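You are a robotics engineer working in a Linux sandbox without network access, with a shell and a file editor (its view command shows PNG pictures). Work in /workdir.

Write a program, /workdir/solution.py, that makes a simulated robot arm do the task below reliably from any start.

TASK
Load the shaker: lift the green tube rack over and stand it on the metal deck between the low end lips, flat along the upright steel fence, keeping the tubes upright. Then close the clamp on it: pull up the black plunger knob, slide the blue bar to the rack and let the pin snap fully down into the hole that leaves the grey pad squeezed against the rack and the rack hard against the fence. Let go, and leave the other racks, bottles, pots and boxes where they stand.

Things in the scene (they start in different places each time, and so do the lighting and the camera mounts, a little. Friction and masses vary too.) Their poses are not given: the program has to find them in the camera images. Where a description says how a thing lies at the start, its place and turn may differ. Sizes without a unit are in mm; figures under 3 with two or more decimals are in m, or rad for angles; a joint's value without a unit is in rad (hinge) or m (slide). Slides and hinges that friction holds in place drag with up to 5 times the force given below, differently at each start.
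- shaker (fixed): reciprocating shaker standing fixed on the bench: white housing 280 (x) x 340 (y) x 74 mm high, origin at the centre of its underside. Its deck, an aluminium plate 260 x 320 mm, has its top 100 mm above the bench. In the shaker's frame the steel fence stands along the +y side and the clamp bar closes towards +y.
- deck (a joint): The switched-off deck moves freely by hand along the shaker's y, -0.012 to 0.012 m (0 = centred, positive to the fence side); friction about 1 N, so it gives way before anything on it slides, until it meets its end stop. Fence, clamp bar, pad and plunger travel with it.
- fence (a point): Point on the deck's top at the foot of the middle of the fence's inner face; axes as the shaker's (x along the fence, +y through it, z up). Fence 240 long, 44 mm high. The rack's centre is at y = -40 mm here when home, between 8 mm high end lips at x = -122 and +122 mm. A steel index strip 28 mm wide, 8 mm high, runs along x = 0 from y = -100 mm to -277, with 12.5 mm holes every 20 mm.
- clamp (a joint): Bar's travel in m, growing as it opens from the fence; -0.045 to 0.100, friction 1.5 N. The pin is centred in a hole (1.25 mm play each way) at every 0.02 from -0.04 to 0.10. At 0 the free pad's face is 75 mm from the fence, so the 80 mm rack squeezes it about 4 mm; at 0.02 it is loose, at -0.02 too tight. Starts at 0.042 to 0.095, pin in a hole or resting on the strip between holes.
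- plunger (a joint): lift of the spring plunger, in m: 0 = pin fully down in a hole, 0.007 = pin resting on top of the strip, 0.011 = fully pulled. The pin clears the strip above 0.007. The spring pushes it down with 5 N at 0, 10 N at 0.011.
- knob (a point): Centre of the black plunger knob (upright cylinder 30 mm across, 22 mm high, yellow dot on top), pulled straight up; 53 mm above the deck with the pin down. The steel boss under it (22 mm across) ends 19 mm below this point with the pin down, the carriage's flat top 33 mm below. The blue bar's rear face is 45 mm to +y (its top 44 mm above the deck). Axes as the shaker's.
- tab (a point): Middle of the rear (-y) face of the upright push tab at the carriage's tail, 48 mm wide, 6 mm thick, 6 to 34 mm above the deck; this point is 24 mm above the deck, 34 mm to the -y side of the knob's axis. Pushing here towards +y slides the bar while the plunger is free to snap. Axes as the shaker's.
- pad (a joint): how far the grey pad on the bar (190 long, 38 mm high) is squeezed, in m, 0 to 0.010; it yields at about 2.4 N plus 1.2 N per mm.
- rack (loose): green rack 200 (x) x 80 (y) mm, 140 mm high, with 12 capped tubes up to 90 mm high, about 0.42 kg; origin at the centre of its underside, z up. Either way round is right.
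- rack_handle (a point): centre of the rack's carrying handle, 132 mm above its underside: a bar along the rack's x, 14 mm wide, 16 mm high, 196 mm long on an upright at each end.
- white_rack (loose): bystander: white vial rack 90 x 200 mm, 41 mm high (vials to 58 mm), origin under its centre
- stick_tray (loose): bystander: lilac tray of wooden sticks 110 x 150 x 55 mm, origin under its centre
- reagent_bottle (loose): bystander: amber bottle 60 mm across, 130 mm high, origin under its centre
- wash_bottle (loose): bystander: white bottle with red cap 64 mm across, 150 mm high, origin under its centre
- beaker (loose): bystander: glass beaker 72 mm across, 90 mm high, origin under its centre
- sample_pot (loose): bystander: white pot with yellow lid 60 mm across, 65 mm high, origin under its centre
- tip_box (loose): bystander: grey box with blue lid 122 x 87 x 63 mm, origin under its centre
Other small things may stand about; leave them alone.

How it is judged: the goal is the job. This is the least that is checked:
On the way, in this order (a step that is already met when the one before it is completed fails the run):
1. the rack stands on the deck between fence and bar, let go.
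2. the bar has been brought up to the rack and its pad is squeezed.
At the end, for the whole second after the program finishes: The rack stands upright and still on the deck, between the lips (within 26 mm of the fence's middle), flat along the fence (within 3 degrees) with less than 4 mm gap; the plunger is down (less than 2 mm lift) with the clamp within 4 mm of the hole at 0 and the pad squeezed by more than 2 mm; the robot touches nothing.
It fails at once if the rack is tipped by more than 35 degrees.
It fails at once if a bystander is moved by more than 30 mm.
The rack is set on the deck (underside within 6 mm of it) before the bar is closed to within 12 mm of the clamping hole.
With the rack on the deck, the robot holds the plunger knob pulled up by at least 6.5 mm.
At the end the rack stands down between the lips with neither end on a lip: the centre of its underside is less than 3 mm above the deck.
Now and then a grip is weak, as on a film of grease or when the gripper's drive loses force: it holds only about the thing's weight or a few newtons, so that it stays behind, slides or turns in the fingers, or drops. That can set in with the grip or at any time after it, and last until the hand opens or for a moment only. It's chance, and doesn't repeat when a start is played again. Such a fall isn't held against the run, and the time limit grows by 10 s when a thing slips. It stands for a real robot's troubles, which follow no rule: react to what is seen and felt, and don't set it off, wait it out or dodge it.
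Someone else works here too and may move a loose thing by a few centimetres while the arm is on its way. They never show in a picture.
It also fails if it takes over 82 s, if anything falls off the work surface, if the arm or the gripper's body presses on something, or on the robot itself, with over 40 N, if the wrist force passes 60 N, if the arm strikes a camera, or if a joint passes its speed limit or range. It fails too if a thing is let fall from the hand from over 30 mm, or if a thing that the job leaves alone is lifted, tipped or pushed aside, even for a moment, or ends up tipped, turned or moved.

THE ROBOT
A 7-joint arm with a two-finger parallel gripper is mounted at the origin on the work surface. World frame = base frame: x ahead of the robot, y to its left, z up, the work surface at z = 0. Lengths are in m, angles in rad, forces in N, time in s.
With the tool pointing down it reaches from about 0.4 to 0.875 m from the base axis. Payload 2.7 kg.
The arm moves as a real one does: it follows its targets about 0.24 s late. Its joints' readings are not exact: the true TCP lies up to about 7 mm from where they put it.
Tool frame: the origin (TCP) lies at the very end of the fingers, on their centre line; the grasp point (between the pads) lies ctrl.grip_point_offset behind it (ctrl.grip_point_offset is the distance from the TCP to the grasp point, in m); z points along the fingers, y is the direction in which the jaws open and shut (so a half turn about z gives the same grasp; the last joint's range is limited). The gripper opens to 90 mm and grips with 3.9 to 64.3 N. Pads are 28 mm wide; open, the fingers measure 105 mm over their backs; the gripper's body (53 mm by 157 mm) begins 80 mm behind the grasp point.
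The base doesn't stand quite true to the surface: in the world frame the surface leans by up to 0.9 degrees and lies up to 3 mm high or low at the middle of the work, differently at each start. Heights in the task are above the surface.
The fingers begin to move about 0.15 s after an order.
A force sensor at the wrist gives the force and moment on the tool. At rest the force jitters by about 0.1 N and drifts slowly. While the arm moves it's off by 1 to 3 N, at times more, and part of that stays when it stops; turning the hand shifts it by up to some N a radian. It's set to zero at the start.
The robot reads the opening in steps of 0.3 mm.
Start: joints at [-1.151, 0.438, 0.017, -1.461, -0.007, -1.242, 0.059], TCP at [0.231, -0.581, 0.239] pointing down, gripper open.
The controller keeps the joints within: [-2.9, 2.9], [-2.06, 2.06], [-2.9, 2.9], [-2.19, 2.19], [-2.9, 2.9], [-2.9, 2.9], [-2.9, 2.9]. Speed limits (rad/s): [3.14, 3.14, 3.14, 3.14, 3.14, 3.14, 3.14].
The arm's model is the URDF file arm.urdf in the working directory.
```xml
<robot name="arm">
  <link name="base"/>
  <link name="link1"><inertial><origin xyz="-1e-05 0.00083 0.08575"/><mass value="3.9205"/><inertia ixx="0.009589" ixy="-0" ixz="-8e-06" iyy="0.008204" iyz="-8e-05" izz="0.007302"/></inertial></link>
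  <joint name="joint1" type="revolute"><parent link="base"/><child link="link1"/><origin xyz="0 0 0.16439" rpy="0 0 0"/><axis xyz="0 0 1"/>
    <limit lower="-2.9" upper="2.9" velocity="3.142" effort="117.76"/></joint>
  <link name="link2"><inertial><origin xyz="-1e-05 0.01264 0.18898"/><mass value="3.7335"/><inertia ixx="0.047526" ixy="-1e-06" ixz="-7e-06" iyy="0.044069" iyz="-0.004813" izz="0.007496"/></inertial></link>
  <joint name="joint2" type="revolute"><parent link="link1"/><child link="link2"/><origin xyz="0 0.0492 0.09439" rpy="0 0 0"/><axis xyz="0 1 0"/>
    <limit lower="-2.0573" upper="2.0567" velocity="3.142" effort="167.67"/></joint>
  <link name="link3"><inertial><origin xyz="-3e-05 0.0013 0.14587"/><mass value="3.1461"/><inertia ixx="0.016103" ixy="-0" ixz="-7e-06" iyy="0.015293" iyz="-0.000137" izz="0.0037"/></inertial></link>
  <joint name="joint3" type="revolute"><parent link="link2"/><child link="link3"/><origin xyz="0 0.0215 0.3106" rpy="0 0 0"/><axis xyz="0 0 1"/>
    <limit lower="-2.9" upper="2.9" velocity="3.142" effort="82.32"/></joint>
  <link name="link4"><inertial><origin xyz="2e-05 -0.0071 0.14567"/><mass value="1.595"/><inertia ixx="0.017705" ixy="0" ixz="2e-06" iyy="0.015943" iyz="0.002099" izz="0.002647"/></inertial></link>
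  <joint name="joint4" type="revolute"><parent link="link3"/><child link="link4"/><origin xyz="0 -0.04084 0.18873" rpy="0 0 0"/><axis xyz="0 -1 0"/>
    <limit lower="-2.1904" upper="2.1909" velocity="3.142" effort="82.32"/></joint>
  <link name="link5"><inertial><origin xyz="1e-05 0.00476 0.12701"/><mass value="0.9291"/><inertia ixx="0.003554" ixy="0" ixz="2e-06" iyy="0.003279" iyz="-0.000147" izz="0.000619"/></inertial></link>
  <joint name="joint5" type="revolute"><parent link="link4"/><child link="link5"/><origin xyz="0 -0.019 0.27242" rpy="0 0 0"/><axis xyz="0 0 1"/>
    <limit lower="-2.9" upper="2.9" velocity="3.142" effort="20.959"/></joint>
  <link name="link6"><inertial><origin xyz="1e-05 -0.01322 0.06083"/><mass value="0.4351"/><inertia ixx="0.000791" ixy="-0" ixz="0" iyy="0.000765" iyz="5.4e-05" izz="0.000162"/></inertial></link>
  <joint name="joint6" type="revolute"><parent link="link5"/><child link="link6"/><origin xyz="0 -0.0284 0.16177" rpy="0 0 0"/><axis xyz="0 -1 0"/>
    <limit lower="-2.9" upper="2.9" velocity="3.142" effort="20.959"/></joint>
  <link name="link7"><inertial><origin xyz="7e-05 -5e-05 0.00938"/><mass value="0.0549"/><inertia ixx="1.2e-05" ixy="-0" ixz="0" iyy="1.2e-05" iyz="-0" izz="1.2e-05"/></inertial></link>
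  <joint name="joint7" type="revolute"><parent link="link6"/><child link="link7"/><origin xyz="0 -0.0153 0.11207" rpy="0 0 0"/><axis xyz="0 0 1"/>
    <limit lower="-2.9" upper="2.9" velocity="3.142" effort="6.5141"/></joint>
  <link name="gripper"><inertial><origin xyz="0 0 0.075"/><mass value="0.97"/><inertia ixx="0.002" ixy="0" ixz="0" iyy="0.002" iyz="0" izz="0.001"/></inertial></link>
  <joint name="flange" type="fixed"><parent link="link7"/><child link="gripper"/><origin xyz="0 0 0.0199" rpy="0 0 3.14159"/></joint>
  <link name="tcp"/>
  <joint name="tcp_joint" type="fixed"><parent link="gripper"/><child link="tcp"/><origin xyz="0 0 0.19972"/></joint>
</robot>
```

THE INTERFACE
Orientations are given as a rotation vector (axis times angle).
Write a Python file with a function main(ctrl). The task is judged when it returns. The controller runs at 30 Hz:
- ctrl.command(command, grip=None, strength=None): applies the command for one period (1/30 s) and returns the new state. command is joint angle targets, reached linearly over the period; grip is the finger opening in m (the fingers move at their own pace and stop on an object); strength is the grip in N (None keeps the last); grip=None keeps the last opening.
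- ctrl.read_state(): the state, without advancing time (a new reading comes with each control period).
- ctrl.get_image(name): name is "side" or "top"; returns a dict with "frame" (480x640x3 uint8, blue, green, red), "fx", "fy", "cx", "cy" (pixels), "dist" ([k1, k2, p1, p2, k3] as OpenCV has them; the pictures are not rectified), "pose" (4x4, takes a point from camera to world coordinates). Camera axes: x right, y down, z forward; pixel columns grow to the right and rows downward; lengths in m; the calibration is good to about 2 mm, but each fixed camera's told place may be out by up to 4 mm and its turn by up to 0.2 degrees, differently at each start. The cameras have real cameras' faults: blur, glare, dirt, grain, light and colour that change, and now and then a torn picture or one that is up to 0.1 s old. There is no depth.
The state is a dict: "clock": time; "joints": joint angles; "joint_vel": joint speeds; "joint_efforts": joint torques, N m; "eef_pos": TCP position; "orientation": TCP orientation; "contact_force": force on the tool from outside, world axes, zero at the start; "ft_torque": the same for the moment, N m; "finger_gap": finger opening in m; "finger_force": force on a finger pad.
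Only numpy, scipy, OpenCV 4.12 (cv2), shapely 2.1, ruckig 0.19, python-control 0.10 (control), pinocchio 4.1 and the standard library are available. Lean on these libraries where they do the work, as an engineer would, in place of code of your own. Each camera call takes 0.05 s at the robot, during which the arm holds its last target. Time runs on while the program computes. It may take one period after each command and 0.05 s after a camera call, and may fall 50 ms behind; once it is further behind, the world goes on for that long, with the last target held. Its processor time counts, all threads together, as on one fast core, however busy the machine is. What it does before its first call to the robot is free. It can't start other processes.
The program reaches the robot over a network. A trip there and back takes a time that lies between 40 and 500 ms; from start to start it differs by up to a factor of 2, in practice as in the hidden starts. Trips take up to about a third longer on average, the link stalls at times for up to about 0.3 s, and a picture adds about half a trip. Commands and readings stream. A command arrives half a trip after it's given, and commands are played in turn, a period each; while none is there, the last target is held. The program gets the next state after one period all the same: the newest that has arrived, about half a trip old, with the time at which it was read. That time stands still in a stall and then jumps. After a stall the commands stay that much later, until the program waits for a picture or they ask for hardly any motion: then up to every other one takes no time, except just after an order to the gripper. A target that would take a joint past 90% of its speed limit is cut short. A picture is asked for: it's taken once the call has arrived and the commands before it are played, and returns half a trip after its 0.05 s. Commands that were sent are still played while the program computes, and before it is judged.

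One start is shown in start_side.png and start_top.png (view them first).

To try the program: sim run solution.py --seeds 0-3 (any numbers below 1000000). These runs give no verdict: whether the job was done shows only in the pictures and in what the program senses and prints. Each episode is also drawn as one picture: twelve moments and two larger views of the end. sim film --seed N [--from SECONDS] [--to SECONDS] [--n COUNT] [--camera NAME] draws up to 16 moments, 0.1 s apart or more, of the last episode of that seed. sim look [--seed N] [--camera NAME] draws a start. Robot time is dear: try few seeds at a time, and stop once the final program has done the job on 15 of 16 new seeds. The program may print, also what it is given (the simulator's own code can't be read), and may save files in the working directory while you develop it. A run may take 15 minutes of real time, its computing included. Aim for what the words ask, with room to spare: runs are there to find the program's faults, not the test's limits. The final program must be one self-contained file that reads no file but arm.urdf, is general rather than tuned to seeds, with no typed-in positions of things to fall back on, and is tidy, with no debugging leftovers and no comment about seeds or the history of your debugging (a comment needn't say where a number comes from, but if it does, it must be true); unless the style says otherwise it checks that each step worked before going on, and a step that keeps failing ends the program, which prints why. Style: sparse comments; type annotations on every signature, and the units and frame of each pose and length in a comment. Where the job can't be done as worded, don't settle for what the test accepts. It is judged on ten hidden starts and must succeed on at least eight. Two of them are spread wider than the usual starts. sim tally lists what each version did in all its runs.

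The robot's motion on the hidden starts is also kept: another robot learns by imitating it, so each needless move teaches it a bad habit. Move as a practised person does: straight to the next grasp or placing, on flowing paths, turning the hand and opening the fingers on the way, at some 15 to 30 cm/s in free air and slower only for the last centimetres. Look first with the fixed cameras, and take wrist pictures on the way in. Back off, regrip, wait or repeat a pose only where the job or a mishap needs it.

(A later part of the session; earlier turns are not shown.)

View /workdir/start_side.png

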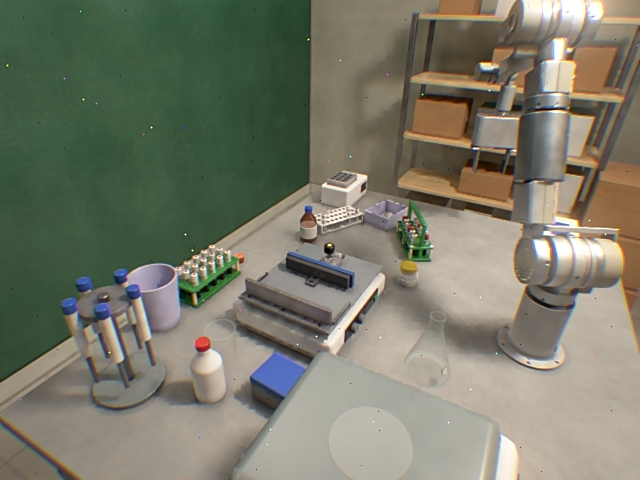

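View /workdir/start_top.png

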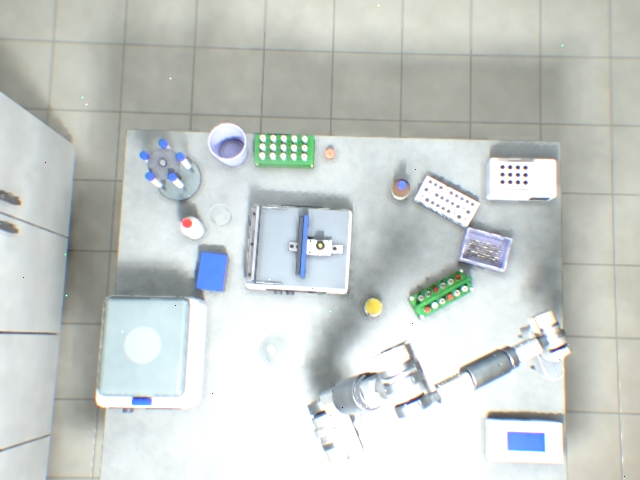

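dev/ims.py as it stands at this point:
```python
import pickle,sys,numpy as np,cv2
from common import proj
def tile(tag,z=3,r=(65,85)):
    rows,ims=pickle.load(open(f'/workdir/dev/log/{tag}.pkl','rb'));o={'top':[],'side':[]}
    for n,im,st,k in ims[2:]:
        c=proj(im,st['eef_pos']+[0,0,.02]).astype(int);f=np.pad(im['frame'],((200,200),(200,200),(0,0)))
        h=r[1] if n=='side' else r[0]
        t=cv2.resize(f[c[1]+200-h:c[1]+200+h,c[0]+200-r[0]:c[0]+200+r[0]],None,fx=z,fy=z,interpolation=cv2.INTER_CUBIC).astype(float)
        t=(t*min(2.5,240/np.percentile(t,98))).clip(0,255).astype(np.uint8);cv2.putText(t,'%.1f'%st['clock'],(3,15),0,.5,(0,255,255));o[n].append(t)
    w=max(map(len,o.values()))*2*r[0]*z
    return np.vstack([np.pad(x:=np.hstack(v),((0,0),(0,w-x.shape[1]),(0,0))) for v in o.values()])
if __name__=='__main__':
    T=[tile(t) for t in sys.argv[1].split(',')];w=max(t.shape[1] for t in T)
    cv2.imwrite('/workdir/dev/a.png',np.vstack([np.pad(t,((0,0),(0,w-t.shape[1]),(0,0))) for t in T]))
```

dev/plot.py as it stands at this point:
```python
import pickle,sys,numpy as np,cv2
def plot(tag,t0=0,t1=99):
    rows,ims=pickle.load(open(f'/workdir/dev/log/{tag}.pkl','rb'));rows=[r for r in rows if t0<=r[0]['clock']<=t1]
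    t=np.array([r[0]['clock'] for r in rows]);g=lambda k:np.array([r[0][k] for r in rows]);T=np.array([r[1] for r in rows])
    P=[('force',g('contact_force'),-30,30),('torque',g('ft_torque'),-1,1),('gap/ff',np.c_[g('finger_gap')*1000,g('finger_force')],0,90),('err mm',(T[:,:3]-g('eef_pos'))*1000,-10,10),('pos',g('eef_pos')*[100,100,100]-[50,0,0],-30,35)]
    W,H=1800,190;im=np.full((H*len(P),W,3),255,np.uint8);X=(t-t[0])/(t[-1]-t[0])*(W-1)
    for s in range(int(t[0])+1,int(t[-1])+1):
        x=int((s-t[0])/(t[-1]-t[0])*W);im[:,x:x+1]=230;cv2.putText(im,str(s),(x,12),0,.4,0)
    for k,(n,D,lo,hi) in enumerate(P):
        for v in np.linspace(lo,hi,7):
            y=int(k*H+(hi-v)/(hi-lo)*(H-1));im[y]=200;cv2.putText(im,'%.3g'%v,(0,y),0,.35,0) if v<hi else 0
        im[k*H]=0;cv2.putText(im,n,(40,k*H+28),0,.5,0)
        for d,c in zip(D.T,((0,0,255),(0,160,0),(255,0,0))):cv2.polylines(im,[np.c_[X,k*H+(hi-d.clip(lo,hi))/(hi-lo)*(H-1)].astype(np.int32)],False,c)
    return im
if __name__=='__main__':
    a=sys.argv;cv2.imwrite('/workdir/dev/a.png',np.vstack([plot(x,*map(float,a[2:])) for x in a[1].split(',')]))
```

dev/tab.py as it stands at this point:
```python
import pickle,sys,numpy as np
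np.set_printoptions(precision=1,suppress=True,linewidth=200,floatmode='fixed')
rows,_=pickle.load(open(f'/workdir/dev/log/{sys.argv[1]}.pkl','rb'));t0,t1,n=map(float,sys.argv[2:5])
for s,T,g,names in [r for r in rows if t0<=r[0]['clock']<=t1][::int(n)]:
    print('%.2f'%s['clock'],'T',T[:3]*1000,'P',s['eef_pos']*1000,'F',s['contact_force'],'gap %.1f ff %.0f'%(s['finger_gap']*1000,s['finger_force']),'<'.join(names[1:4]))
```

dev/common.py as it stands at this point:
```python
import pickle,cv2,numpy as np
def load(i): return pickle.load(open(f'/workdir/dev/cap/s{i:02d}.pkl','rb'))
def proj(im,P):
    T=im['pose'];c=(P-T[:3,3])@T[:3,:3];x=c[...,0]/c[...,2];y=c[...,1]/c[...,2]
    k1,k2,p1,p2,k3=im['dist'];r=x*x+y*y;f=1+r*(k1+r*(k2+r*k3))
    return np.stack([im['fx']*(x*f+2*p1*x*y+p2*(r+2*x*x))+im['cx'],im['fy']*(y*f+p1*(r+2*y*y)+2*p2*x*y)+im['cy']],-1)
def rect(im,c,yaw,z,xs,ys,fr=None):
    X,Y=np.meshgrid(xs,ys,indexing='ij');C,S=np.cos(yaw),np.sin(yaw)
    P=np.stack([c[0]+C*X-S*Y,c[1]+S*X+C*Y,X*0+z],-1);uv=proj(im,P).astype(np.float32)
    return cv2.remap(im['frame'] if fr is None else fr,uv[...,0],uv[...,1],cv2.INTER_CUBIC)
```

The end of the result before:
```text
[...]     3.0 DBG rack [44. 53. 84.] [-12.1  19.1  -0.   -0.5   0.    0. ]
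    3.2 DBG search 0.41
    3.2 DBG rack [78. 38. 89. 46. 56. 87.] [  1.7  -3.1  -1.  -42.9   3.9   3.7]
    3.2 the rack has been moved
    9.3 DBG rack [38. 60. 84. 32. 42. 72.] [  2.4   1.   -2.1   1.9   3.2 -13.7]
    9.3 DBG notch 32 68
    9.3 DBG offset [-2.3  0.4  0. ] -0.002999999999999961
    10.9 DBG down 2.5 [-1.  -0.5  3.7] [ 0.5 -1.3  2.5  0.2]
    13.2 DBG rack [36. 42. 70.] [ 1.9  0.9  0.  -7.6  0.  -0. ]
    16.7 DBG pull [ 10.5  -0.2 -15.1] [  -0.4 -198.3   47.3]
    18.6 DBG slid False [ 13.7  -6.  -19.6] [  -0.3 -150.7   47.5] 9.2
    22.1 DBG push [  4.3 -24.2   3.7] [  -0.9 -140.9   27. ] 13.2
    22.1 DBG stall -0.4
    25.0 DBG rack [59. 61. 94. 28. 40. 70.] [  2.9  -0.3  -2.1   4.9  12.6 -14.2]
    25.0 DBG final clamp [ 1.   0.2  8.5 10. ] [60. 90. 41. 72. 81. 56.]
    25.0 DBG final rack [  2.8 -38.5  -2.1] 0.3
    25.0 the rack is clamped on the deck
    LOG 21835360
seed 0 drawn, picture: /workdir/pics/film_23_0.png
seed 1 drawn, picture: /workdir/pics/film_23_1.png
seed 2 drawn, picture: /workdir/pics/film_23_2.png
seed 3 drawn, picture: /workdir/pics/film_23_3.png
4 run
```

```bash
cd /workdir/dev; python ims.py 21839387,21835623; cp a.png b.png; python plot.py 21839387,21835623
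```

View /workdir/dev/a.png

View /workdir/pics/film_23_0.png

View /workdir/dev/b.png

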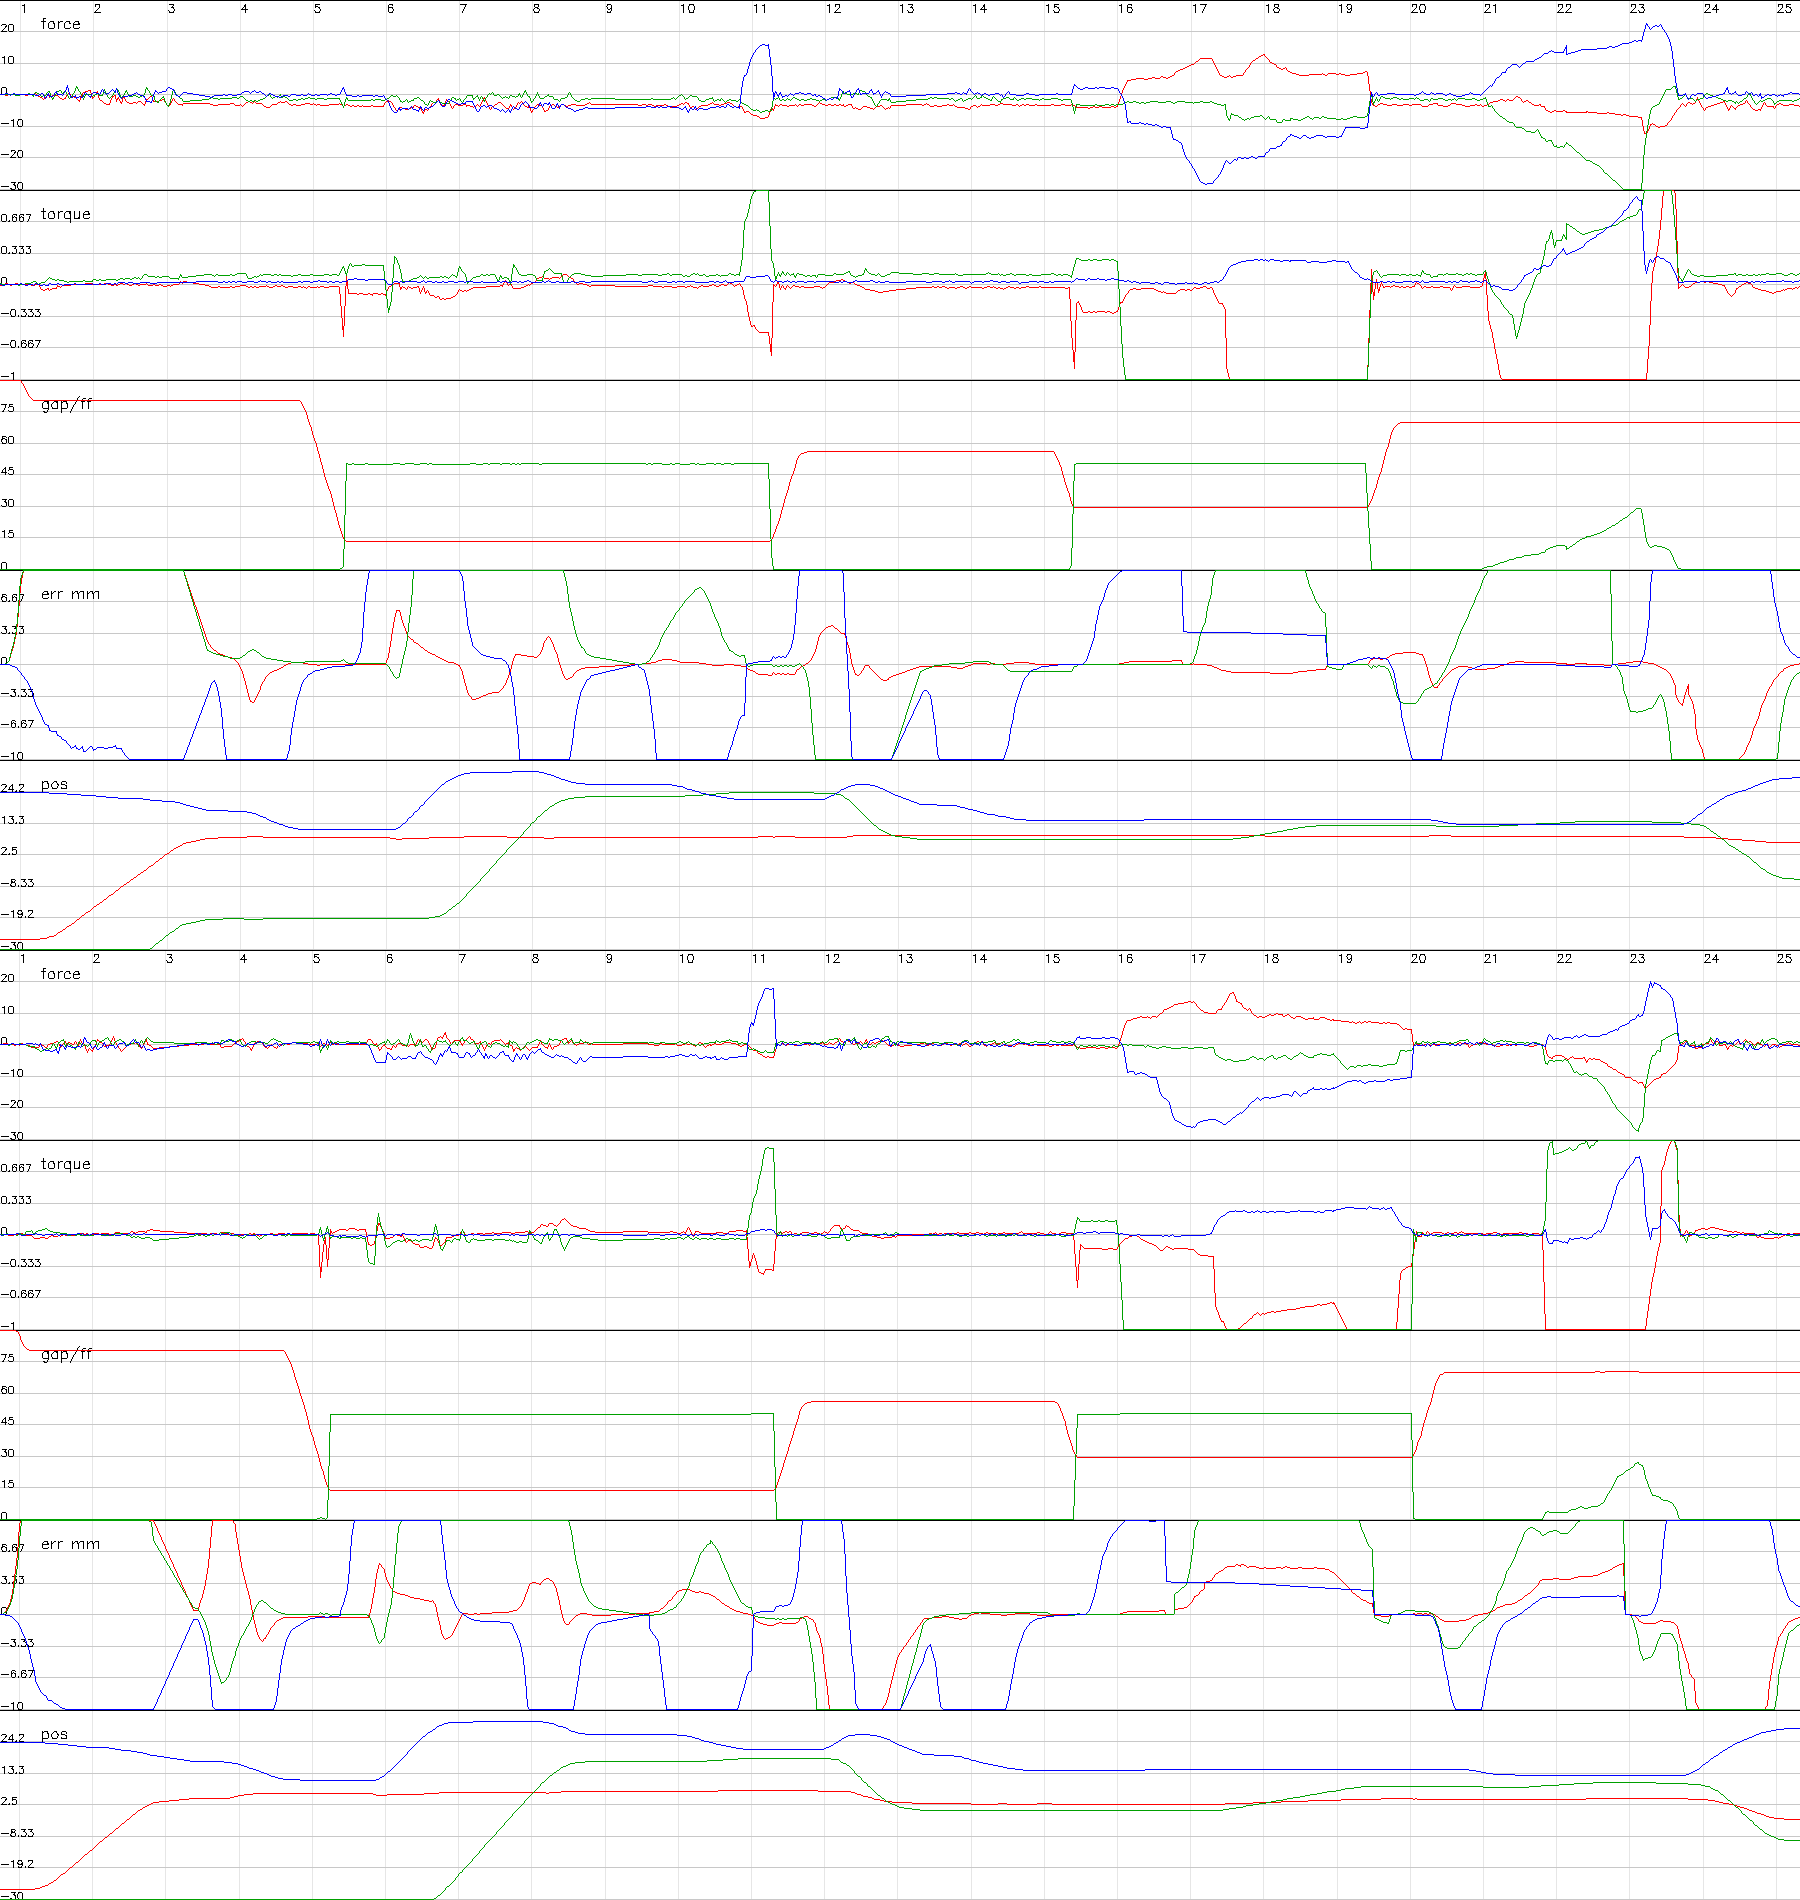

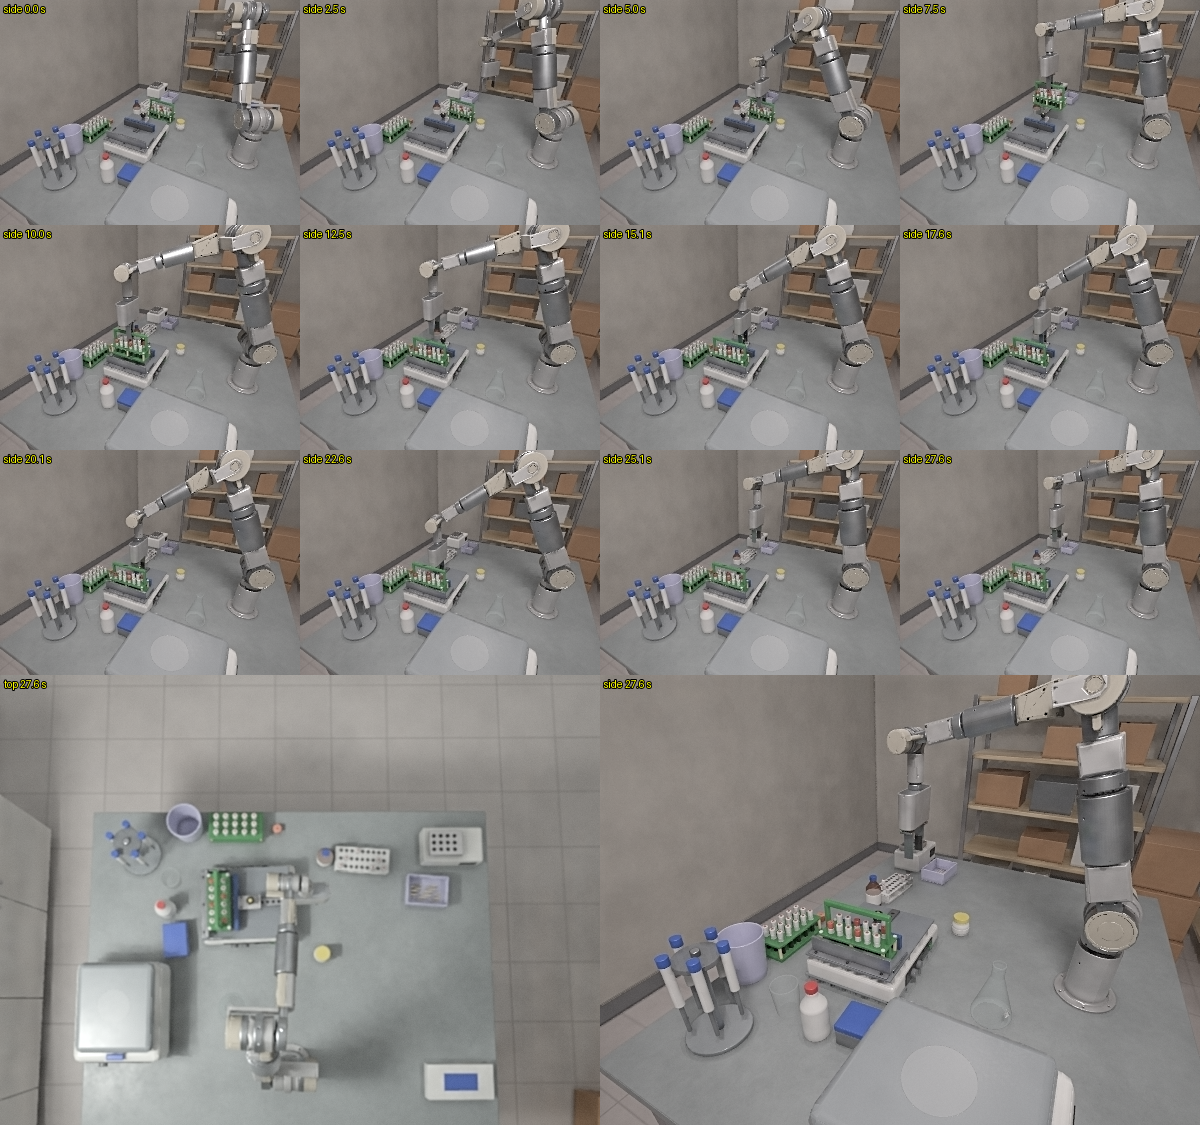

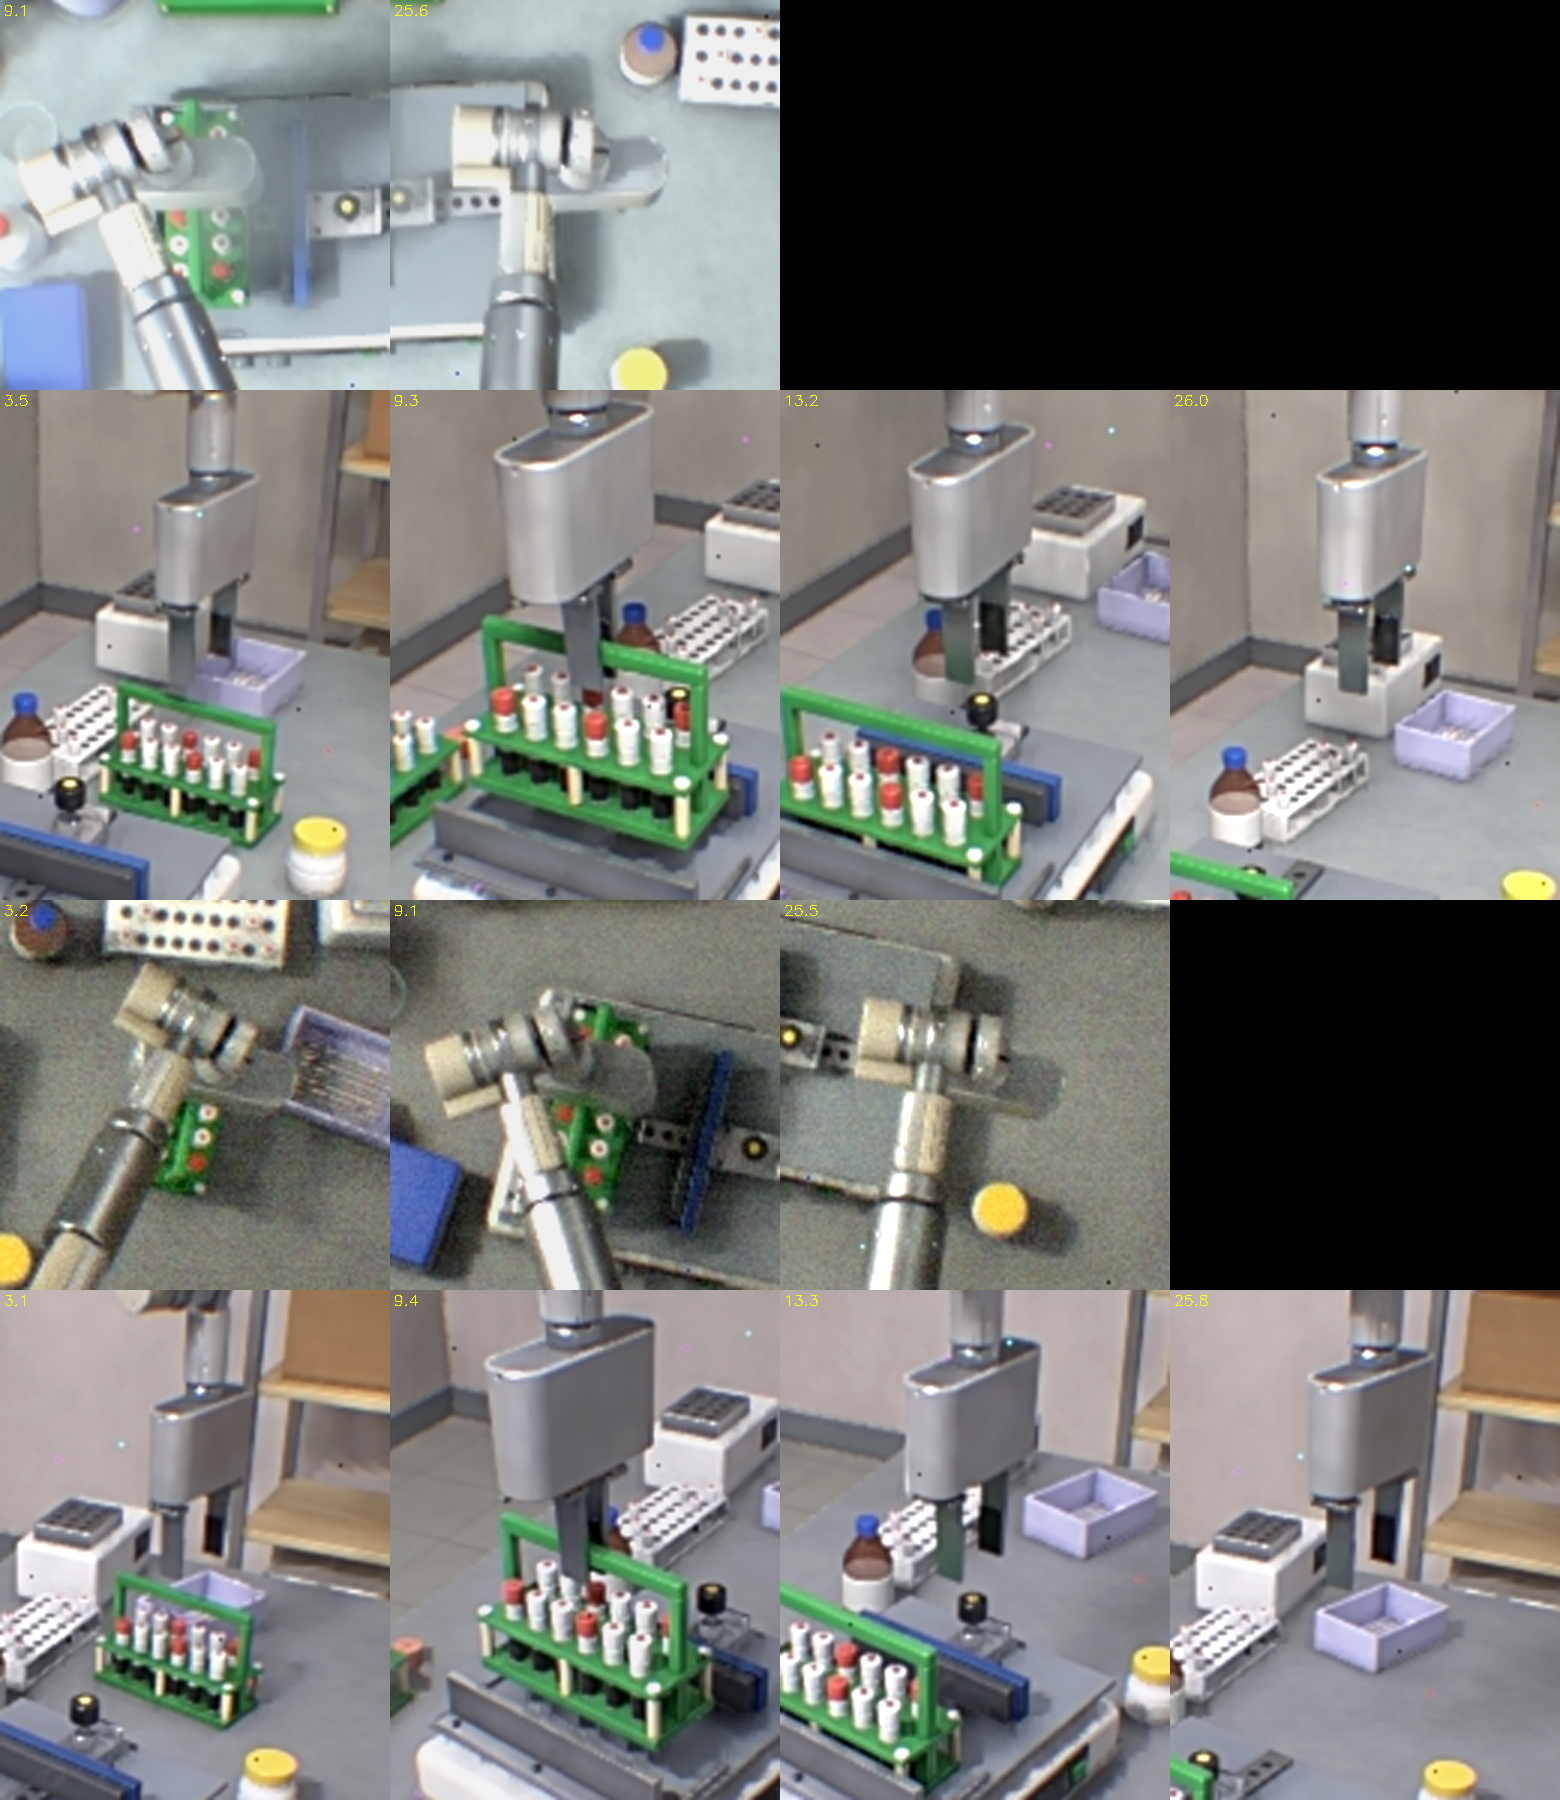

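```bash
cd /workdir/dev; cat > t8.py <<'E'
import pickle,numpy as np,cv2,sys,pinocchio as pin
import trial as S
S.print=lambda *a:None
o=[]
for tag in sys.argv[1].split(','):
    rows,ims=pickle.load(open(f'log/{tag}.pkl','rb'))
    V=[S.View(n,im,np.zeros(2)) for n,im,_,_ in ims[:2]];s=S.find_shaker(V);r=[]
    for n,im,st,k in ims[2:]:
        if n!='side':continue
        v=S.View(n,im,V[1].shift);T=np.eye(4);T[:3,:3]=pin.exp3(st['orientation']);T[:3,3]=st['eef_pos'];g=st['finger_gap']/2
        f=cv2.resize(im['frame'],None,fx=6,fy=6,interpolation=2);c=(v.project(st['eef_pos']+[0,0,.05])*6).astype(int)
        f=cv2.convertScaleAbs(f,alpha=230/np.percentile(f[c[1]-200:c[1]+200,c[0]-150:c[0]+150],98))
        for y in(g+.004,-g-.004):
            for x in(-.014,.014):cv2.circle(f,(v.project(S.apply(T,[x,y,0]))*6+2.5).astype(int),2,(255,0,255),-1)
        r.append(f[c[1]-200:c[1]+200,c[0]-150:c[0]+150])
    o.append(np.hstack(r[:4]))
cv2.imwrite('a.png',np.vstack(o))
E
python t8.py 21839387,21833951,21835623,21835360; python tab.py 21839387 20 24 3
```

View /workdir/dev/a.png

```text
20.01 T [588.1 120.9 136.9] P [586.8 125.0 146.3] F [-3.5 -1.3 -0.2] gap 70.0 ff 0 move<push_tab<close_clamp
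20.09 T [588.1 120.9 132.9] P [586.9 124.9 146.3] F [-3.1 -1.1 -0.1] gap 70.0 ff 0 move<push_tab<close_clamp
20.21 T [588.1 120.9 129.1] P [587.6 123.7 145.2] F [-4.0 -1.5  0.4] gap 70.0 ff 0 move<push_tab<close_clamp
20.30 T [588.1 120.9 127.4] P [590.0 123.2 143.2] F [-3.0 -1.1  0.5] gap 70.0 ff 0 move<push_tab<close_clamp
20.40 T [588.1 120.9 127.3] P [590.3 122.6 139.2] F [-3.4 -1.3  0.4] gap 70.0 ff 0 move<push_tab<close_clamp
20.50 T [588.0 121.6 127.3] P [589.2 121.9 134.3] F [-3.9 -1.8 -0.3] gap 70.0 ff 0 move<push_tab<close_clamp
20.61 T [588.0 123.3 127.3] P [588.4 121.7 130.4] F [-2.9 -1.2 -0.5] gap 70.0 ff 0 move<push_tab<close_clamp
20.70 T [587.9 125.1 127.3] P [588.1 121.7 128.7] F [-3.1 -1.4 -0.6] gap 70.0 ff 0 move<push_tab<close_clamp
20.81 T [587.8 126.9 127.3] P [588.2 121.7 127.9] F [-3.7 -1.5 -0.0] gap 70.0 ff 0 move<push_tab<close_clamp
20.90 T [587.8 128.7 127.3] P [588.3 121.7 127.7] F [-3.3 -1.5 -0.1] gap 70.0 ff 0 move<push_tab<close_clamp
21.00 T [587.7 130.5 127.3] P [588.2 121.7 127.4] F [-3.7 -1.5  0.2] gap 70.0 ff 0 move<push_tab<close_clamp
21.11 T [587.7 132.3 127.3] P [588.1 121.9 127.3] F [-2.5 -4.0  2.9] gap 70.0 ff 1 move<push_tab<close_clamp
21.19 T [587.6 134.1 127.3] P [587.9 122.7 127.3] F [-2.1 -5.8  4.9] gap 70.0 ff 2 move<push_tab<close_clamp
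21.31 T [587.5 135.9 127.3] P [587.5 124.6 127.3] F [-2.3 -8.0  7.0] gap 70.0 ff 4 move<push_tab<close_clamp
21.38 T [587.5 137.7 127.3] P [587.3 125.4 127.3] F [-1.9 -9.0  8.9] gap 70.0 ff 4 move<push_tab<close_clamp
21.50 T [587.4 139.5 127.3] P [587.1 126.5 127.3] F [ -1.0 -10.6   8.4] gap 70.0 ff 5 move<push_tab<close_clamp
21.60 T [587.3 141.3 127.3] P [587.1 127.8 127.3] F [ -2.0 -11.8  10.4] gap 70.0 ff 7 move<push_tab<close_clamp
21.71 T [587.3 143.1 127.3] P [587.0 129.5 127.3] F [ -3.4 -12.1  10.7] gap 70.0 ff 7 move<push_tab<close_clamp
21.81 T [587.2 144.9 127.3] P [587.0 131.2 127.3] F [ -3.7 -13.6  12.0] gap 70.0 ff 8 move<push_tab<close_clamp
21.90 T [587.1 146.7 127.3] P [587.0 132.3 127.4] F [ -5.5 -14.6  13.4] gap 70.0 ff 10 move<push_tab<close_clamp
22.01 T [587.1 148.5 127.3] P [586.9 133.0 127.4] F [ -5.3 -16.2  13.2] gap 70.0 ff 11 move<push_tab<close_clamp
22.11 T [587.0 150.3 127.3] P [586.9 134.0 127.4] F [ -5.2 -16.7  13.3] gap 70.0 ff 11 move<push_tab<close_clamp
22.15 T [586.9 152.1 127.3] P [586.9 134.7 127.5] F [ -5.9 -15.4  12.8] gap 70.0 ff 9 move<push_tab<close_clamp
22.15 T [586.9 153.9 127.3] P [586.9 134.7 127.5] F [ -5.9 -15.4  12.8] gap 70.0 ff 9 move<push_tab<close_clamp
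22.42 T [586.8 155.7 127.3] P [586.8 137.0 127.5] F [ -5.8 -20.9  14.2] gap 70.0 ff 15 move<push_tab<close_clamp
22.50 T [586.8 157.5 127.3] P [586.7 137.0 127.6] F [ -5.8 -21.7  14.4] gap 70.0 ff 16 move<push_tab<close_clamp
22.60 T [586.7 159.3 127.3] P [586.7 137.0 127.6] F [ -6.1 -23.0  14.6] gap 70.0 ff 17 move<push_tab<close_clamp
22.71 T [586.6 161.1 127.3] P [586.7 137.1 127.6] F [ -5.7 -25.3  15.0] gap 70.0 ff 19 move<push_tab<close_clamp
22.78 T [586.7 137.1 127.7] P [586.7 137.1 127.7] F [ -6.1 -27.3  15.0] gap 70.0 ff 21 move<close_clamp<main
22.91 T [586.7 135.6 127.7] P [586.6 137.1 127.8] F [ -6.6 -29.9  16.0] gap 70.0 ff 24 move<close_clamp<main
23.01 T [586.9 132.5 127.7] P [586.6 137.2 127.8] F [ -7.0 -32.6  16.5] gap 70.0 ff 26 move<close_clamp<main
23.11 T [586.9 132.2 127.7] P [586.6 137.2 127.9] F [ -7.1 -35.5  16.9] gap 70.0 ff 29 move<clear_view<close_clamp
23.22 T [586.9 132.2 129.1] P [586.6 137.0 127.9] F [-12.4 -17.2  20.4] gap 70.0 ff 19 move<clear_view<close_clamp
23.29 T [586.9 132.2 135.9] P [586.7 136.8 127.7] F [-9.4 -5.5 20.8] gap 70.0 ff 10 move<clear_view<close_clamp
23.40 T [586.8 131.9 151.3] P [587.0 135.3 127.5] F [-10.5  -3.0  21.5] gap 70.0 ff 11 move<clear_view<close_clamp
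23.52 T [586.5 128.9 172.8] P [587.1 134.1 127.3] F [-9.7  1.7 19.2] gap 70.0 ff 10 move<clear_view<close_clamp
23.61 T [585.4 119.5 194.2] P [587.2 134.1 127.4] F [-6.6  2.4 10.2] gap 70.0 ff 5 move<clear_view<close_clamp
23.68 T [583.4 102.1 211.0] P [587.3 133.6 127.7] F [-4.5 -1.7 -0.3] gap 70.0 ff 0 move<clear_view<close_clamp
23.81 T [580.7  78.9 224.1] P [582.9 130.5 135.1] F [-2.6 -1.2 -1.7] gap 70.0 ff 0 move<clear_view<close_clamp
23.91 T [577.8  53.8 235.9] P [583.3 129.2 152.3] F [-2.4 -2.1 -0.4] gap 70.0 ff 0 move<clear_view<close_clamp
24.00 T [574.9  28.5 247.7] P [584.1 124.7 170.6] F [-4.0 -1.2  0.4] gap 70.0 ff 0 move<clear_view<close_clamp
```

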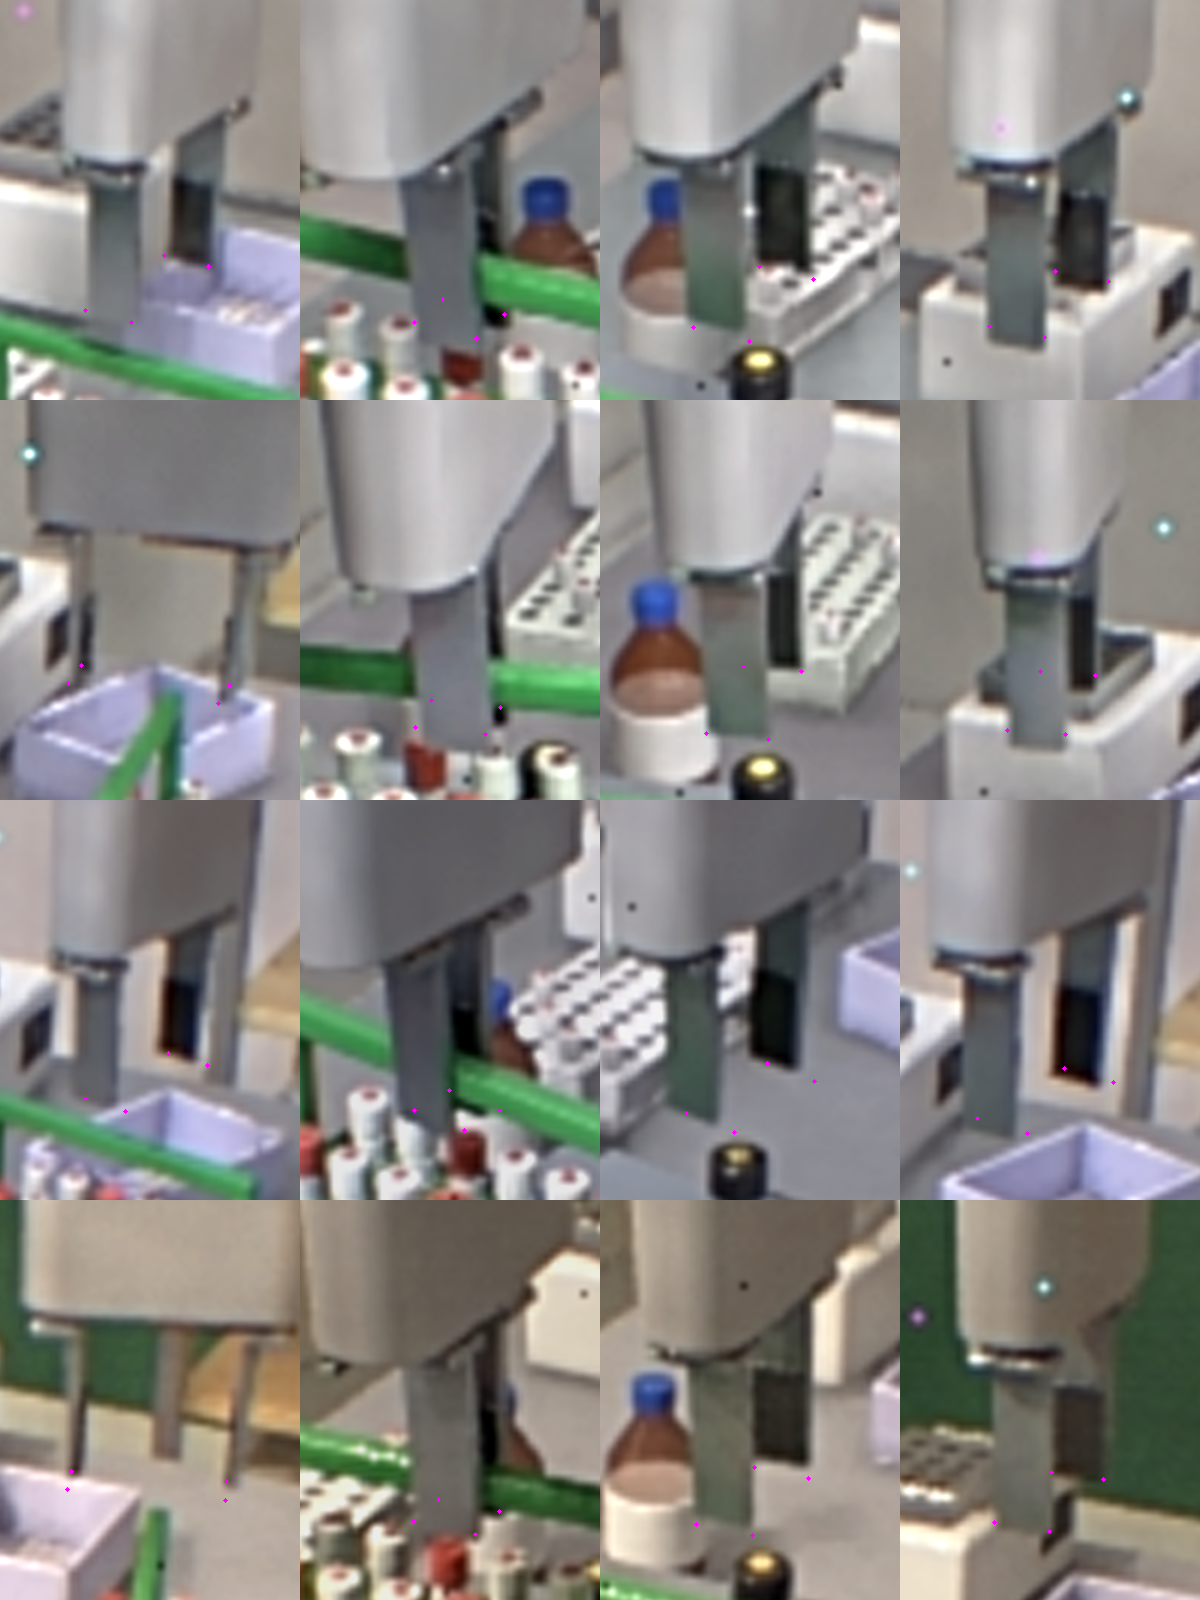

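```bash
cd /workdir/dev; cat > t9.py <<'E'
import pickle,numpy as np,cv2,sys,pinocchio as pin
import trial as S
from common import load
S.print=lambda *a:None
np.set_printoptions(precision=1,suppress=True,linewidth=200)
def f(V,g,sp):
    p,m=S.fit(S.RACK,V,g,sp);return (m[:,2]*100).round(),((p-g)[:3]*1000).round()
for i in(1,3,8,9,11,12):
    d=load(i);V=[S.View(n,d[n][0],np.zeros(2)) for n in('top','side')];S.find_shaker(V);r=S.find_rack(V,S.WORKSPACE,0,S.STANDING)
    ax=np.r_[np.cos(r[3]),np.sin(r[3]),0,0,0,0,0];ray=(V[0].origin-r[:3])/V[0].origin[2]
    print(i,'true',f(V,r,S.STANDING)[0],'distr',f(V,np.array([.87,.2,0,1.57,0,0,0]),S.STANDING)[0],'height',f(V,r+np.r_[ray*.1,0,0,0,0],S.FALLEN)[0],'side-only',*[f(V[1:],r+ax*k,S.SAME_HEIGHT) for k in(0,.015,.028,.04)])
for tag in'21839387,21833951,21835623,21835360'.split(','):
    rows,ims=pickle.load(open(f'log/{tag}.pkl','rb'));V0=[S.View(n,im,np.zeros(2)) for n,im,_,_ in ims[:2]];s=S.find_shaker(V0)
    two=[x for x in ims if 8.5<x[2]['clock']<10];st=two[1][2]
    class C:read_state=lambda s:st
    import os;os.chdir('..');a=S.Arm(C());os.chdir('dev');V=[S.View(n,im,v.shift) for (n,im,_,_),v in zip(two,V0)]
    for v in V:
        for e,r in a.limbs():v.hide_limb(e,r)
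    g=np.r_[a.pose[:3]-[0,0,.11],a.pose[3],0,0,0];ax=np.r_[np.cos(g[3]),np.sin(g[3]),0,0,0,0,0]
    print(tag,*[f(V,g+d,S.IN_HAND) for d in(0*ax,.012*ax,-.02*ax,.028*ax,np.eye(7)[2]*.01,np.eye(7)[2]*.02)])
E
OPENBLAS_NUM_THREADS=1 python t9.py | sed 's/array//g'
```

```text
1 true [94. 85.] distr [36. 32.] height [85. 21.] side-only (([86.], dtype=float32), ([-0.,  0.,  0.])) (([82.], dtype=float32), ([-14.,  -0.,   0.])) (([37.], dtype=float32), ([ 2., -3.,  0.])) (([28.], dtype=float32), ([ 5., -6.,  0.]))
3 true [89. 83.] distr [21. 18.] height [83. 20.] side-only (([82.], dtype=float32), ([1., 1., 0.])) (([81.], dtype=float32), ([-14.,   4.,   0.])) (([38.], dtype=float32), ([ 2., -3.,  0.])) (([35.], dtype=float32), ([-8., -2.,  0.]))
8 true [87. 78.] distr [29. 33.] height [80. 16.] side-only (([78.], dtype=float32), ([ 2., -1., -0.])) (([77.], dtype=float32), ([ -8., -12.,  -0.])) (([41.], dtype=float32), ([-3.,  6., -0.])) (([19.], dtype=float32), ([-1., -9.,  0.]))
9 true [84. 85.] distr [25. 29.] height [78. 22.] side-only (([86.], dtype=float32), ([ 0.,  1., -0.])) (([84.], dtype=float32), ([-14.,   3.,  -0.])) (([38.], dtype=float32), ([ 1., -2.,  0.])) (([31.], dtype=float32), ([-5., -3.,  0.]))
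11 true [61. 75.] distr [20. 30.] height [49. 12.] side-only (([76.], dtype=float32), ([-1., -0., -0.])) (([75.], dtype=float32), ([-9., 11., -0.])) (([53.], dtype=float32), ([-14.,  20.,  -0.])) (([31.], dtype=float32), ([-8., 12., -0.]))
12 true [77. 65.] distr [36. 25.] height [71. 24.] side-only (([74.], dtype=float32), ([ 2.,  1., -0.])) (([68.], dtype=float32), ([-13.,   3.,  -0.])) (([53.], dtype=float32), ([ 2.,  1., -0.])) (([20.], dtype=float32), ([ 1., -2., -0.]))
21839387 (([87., 73.], dtype=float32), ([-1.,  1.,  0.])) (([38., 21.], dtype=float32), ([-2.,  4.,  5.])) (([28., 25.], dtype=float32), ([5., 2., 5.])) (([40., 29.], dtype=float32), ([-2.,  0.,  1.])) (([87., 71.], dtype=float32), ([-1.,  1., -9.])) (([82., 18.], dtype=float32), ([-0.,  0., -3.]))
21833951 (([88., 68.], dtype=float32), ([2., 9., 3.])) (([89., 68.], dtype=float32), ([-10.,   6.,   3.])) (([65., 30.], dtype=float32), ([-6.,  6.,  5.])) (([13., 24.], dtype=float32), ([-6.,  1.,  3.])) (([88., 47.], dtype=float32), ([ 1.,  7., -5.])) (([89.,  7.], dtype=float32), ([-1.,  6.,  2.]))
21835623 (([91., 73.], dtype=float32), ([-1.,  5., -1.])) (([89., 69.], dtype=float32), ([-13.,   7.,  -0.])) (([23., 21.], dtype=float32), ([8., 1., 2.])) (([28., 29.], dtype=float32), ([-2.,  4.,  1.])) (([88., 61.], dtype=float32), ([-1.,  5., -8.])) (([85., 16.], dtype=float32), ([-1.,  4.,  1.]))
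21835360 (([84., 72.], dtype=float32), ([ 2.,  1., -2.])) (([81., 69.], dtype=float32), ([-9.,  1., -1.])) (([59., 28.], dtype=float32), ([-4.,  1.,  1.])) (([26., 27.], dtype=float32), ([ 0., -0., -1.])) (([82., 66.], dtype=float32), ([  3.,   1., -11.])) (([79., 16.], dtype=float32), ([ 2., -0., -1.]))
```

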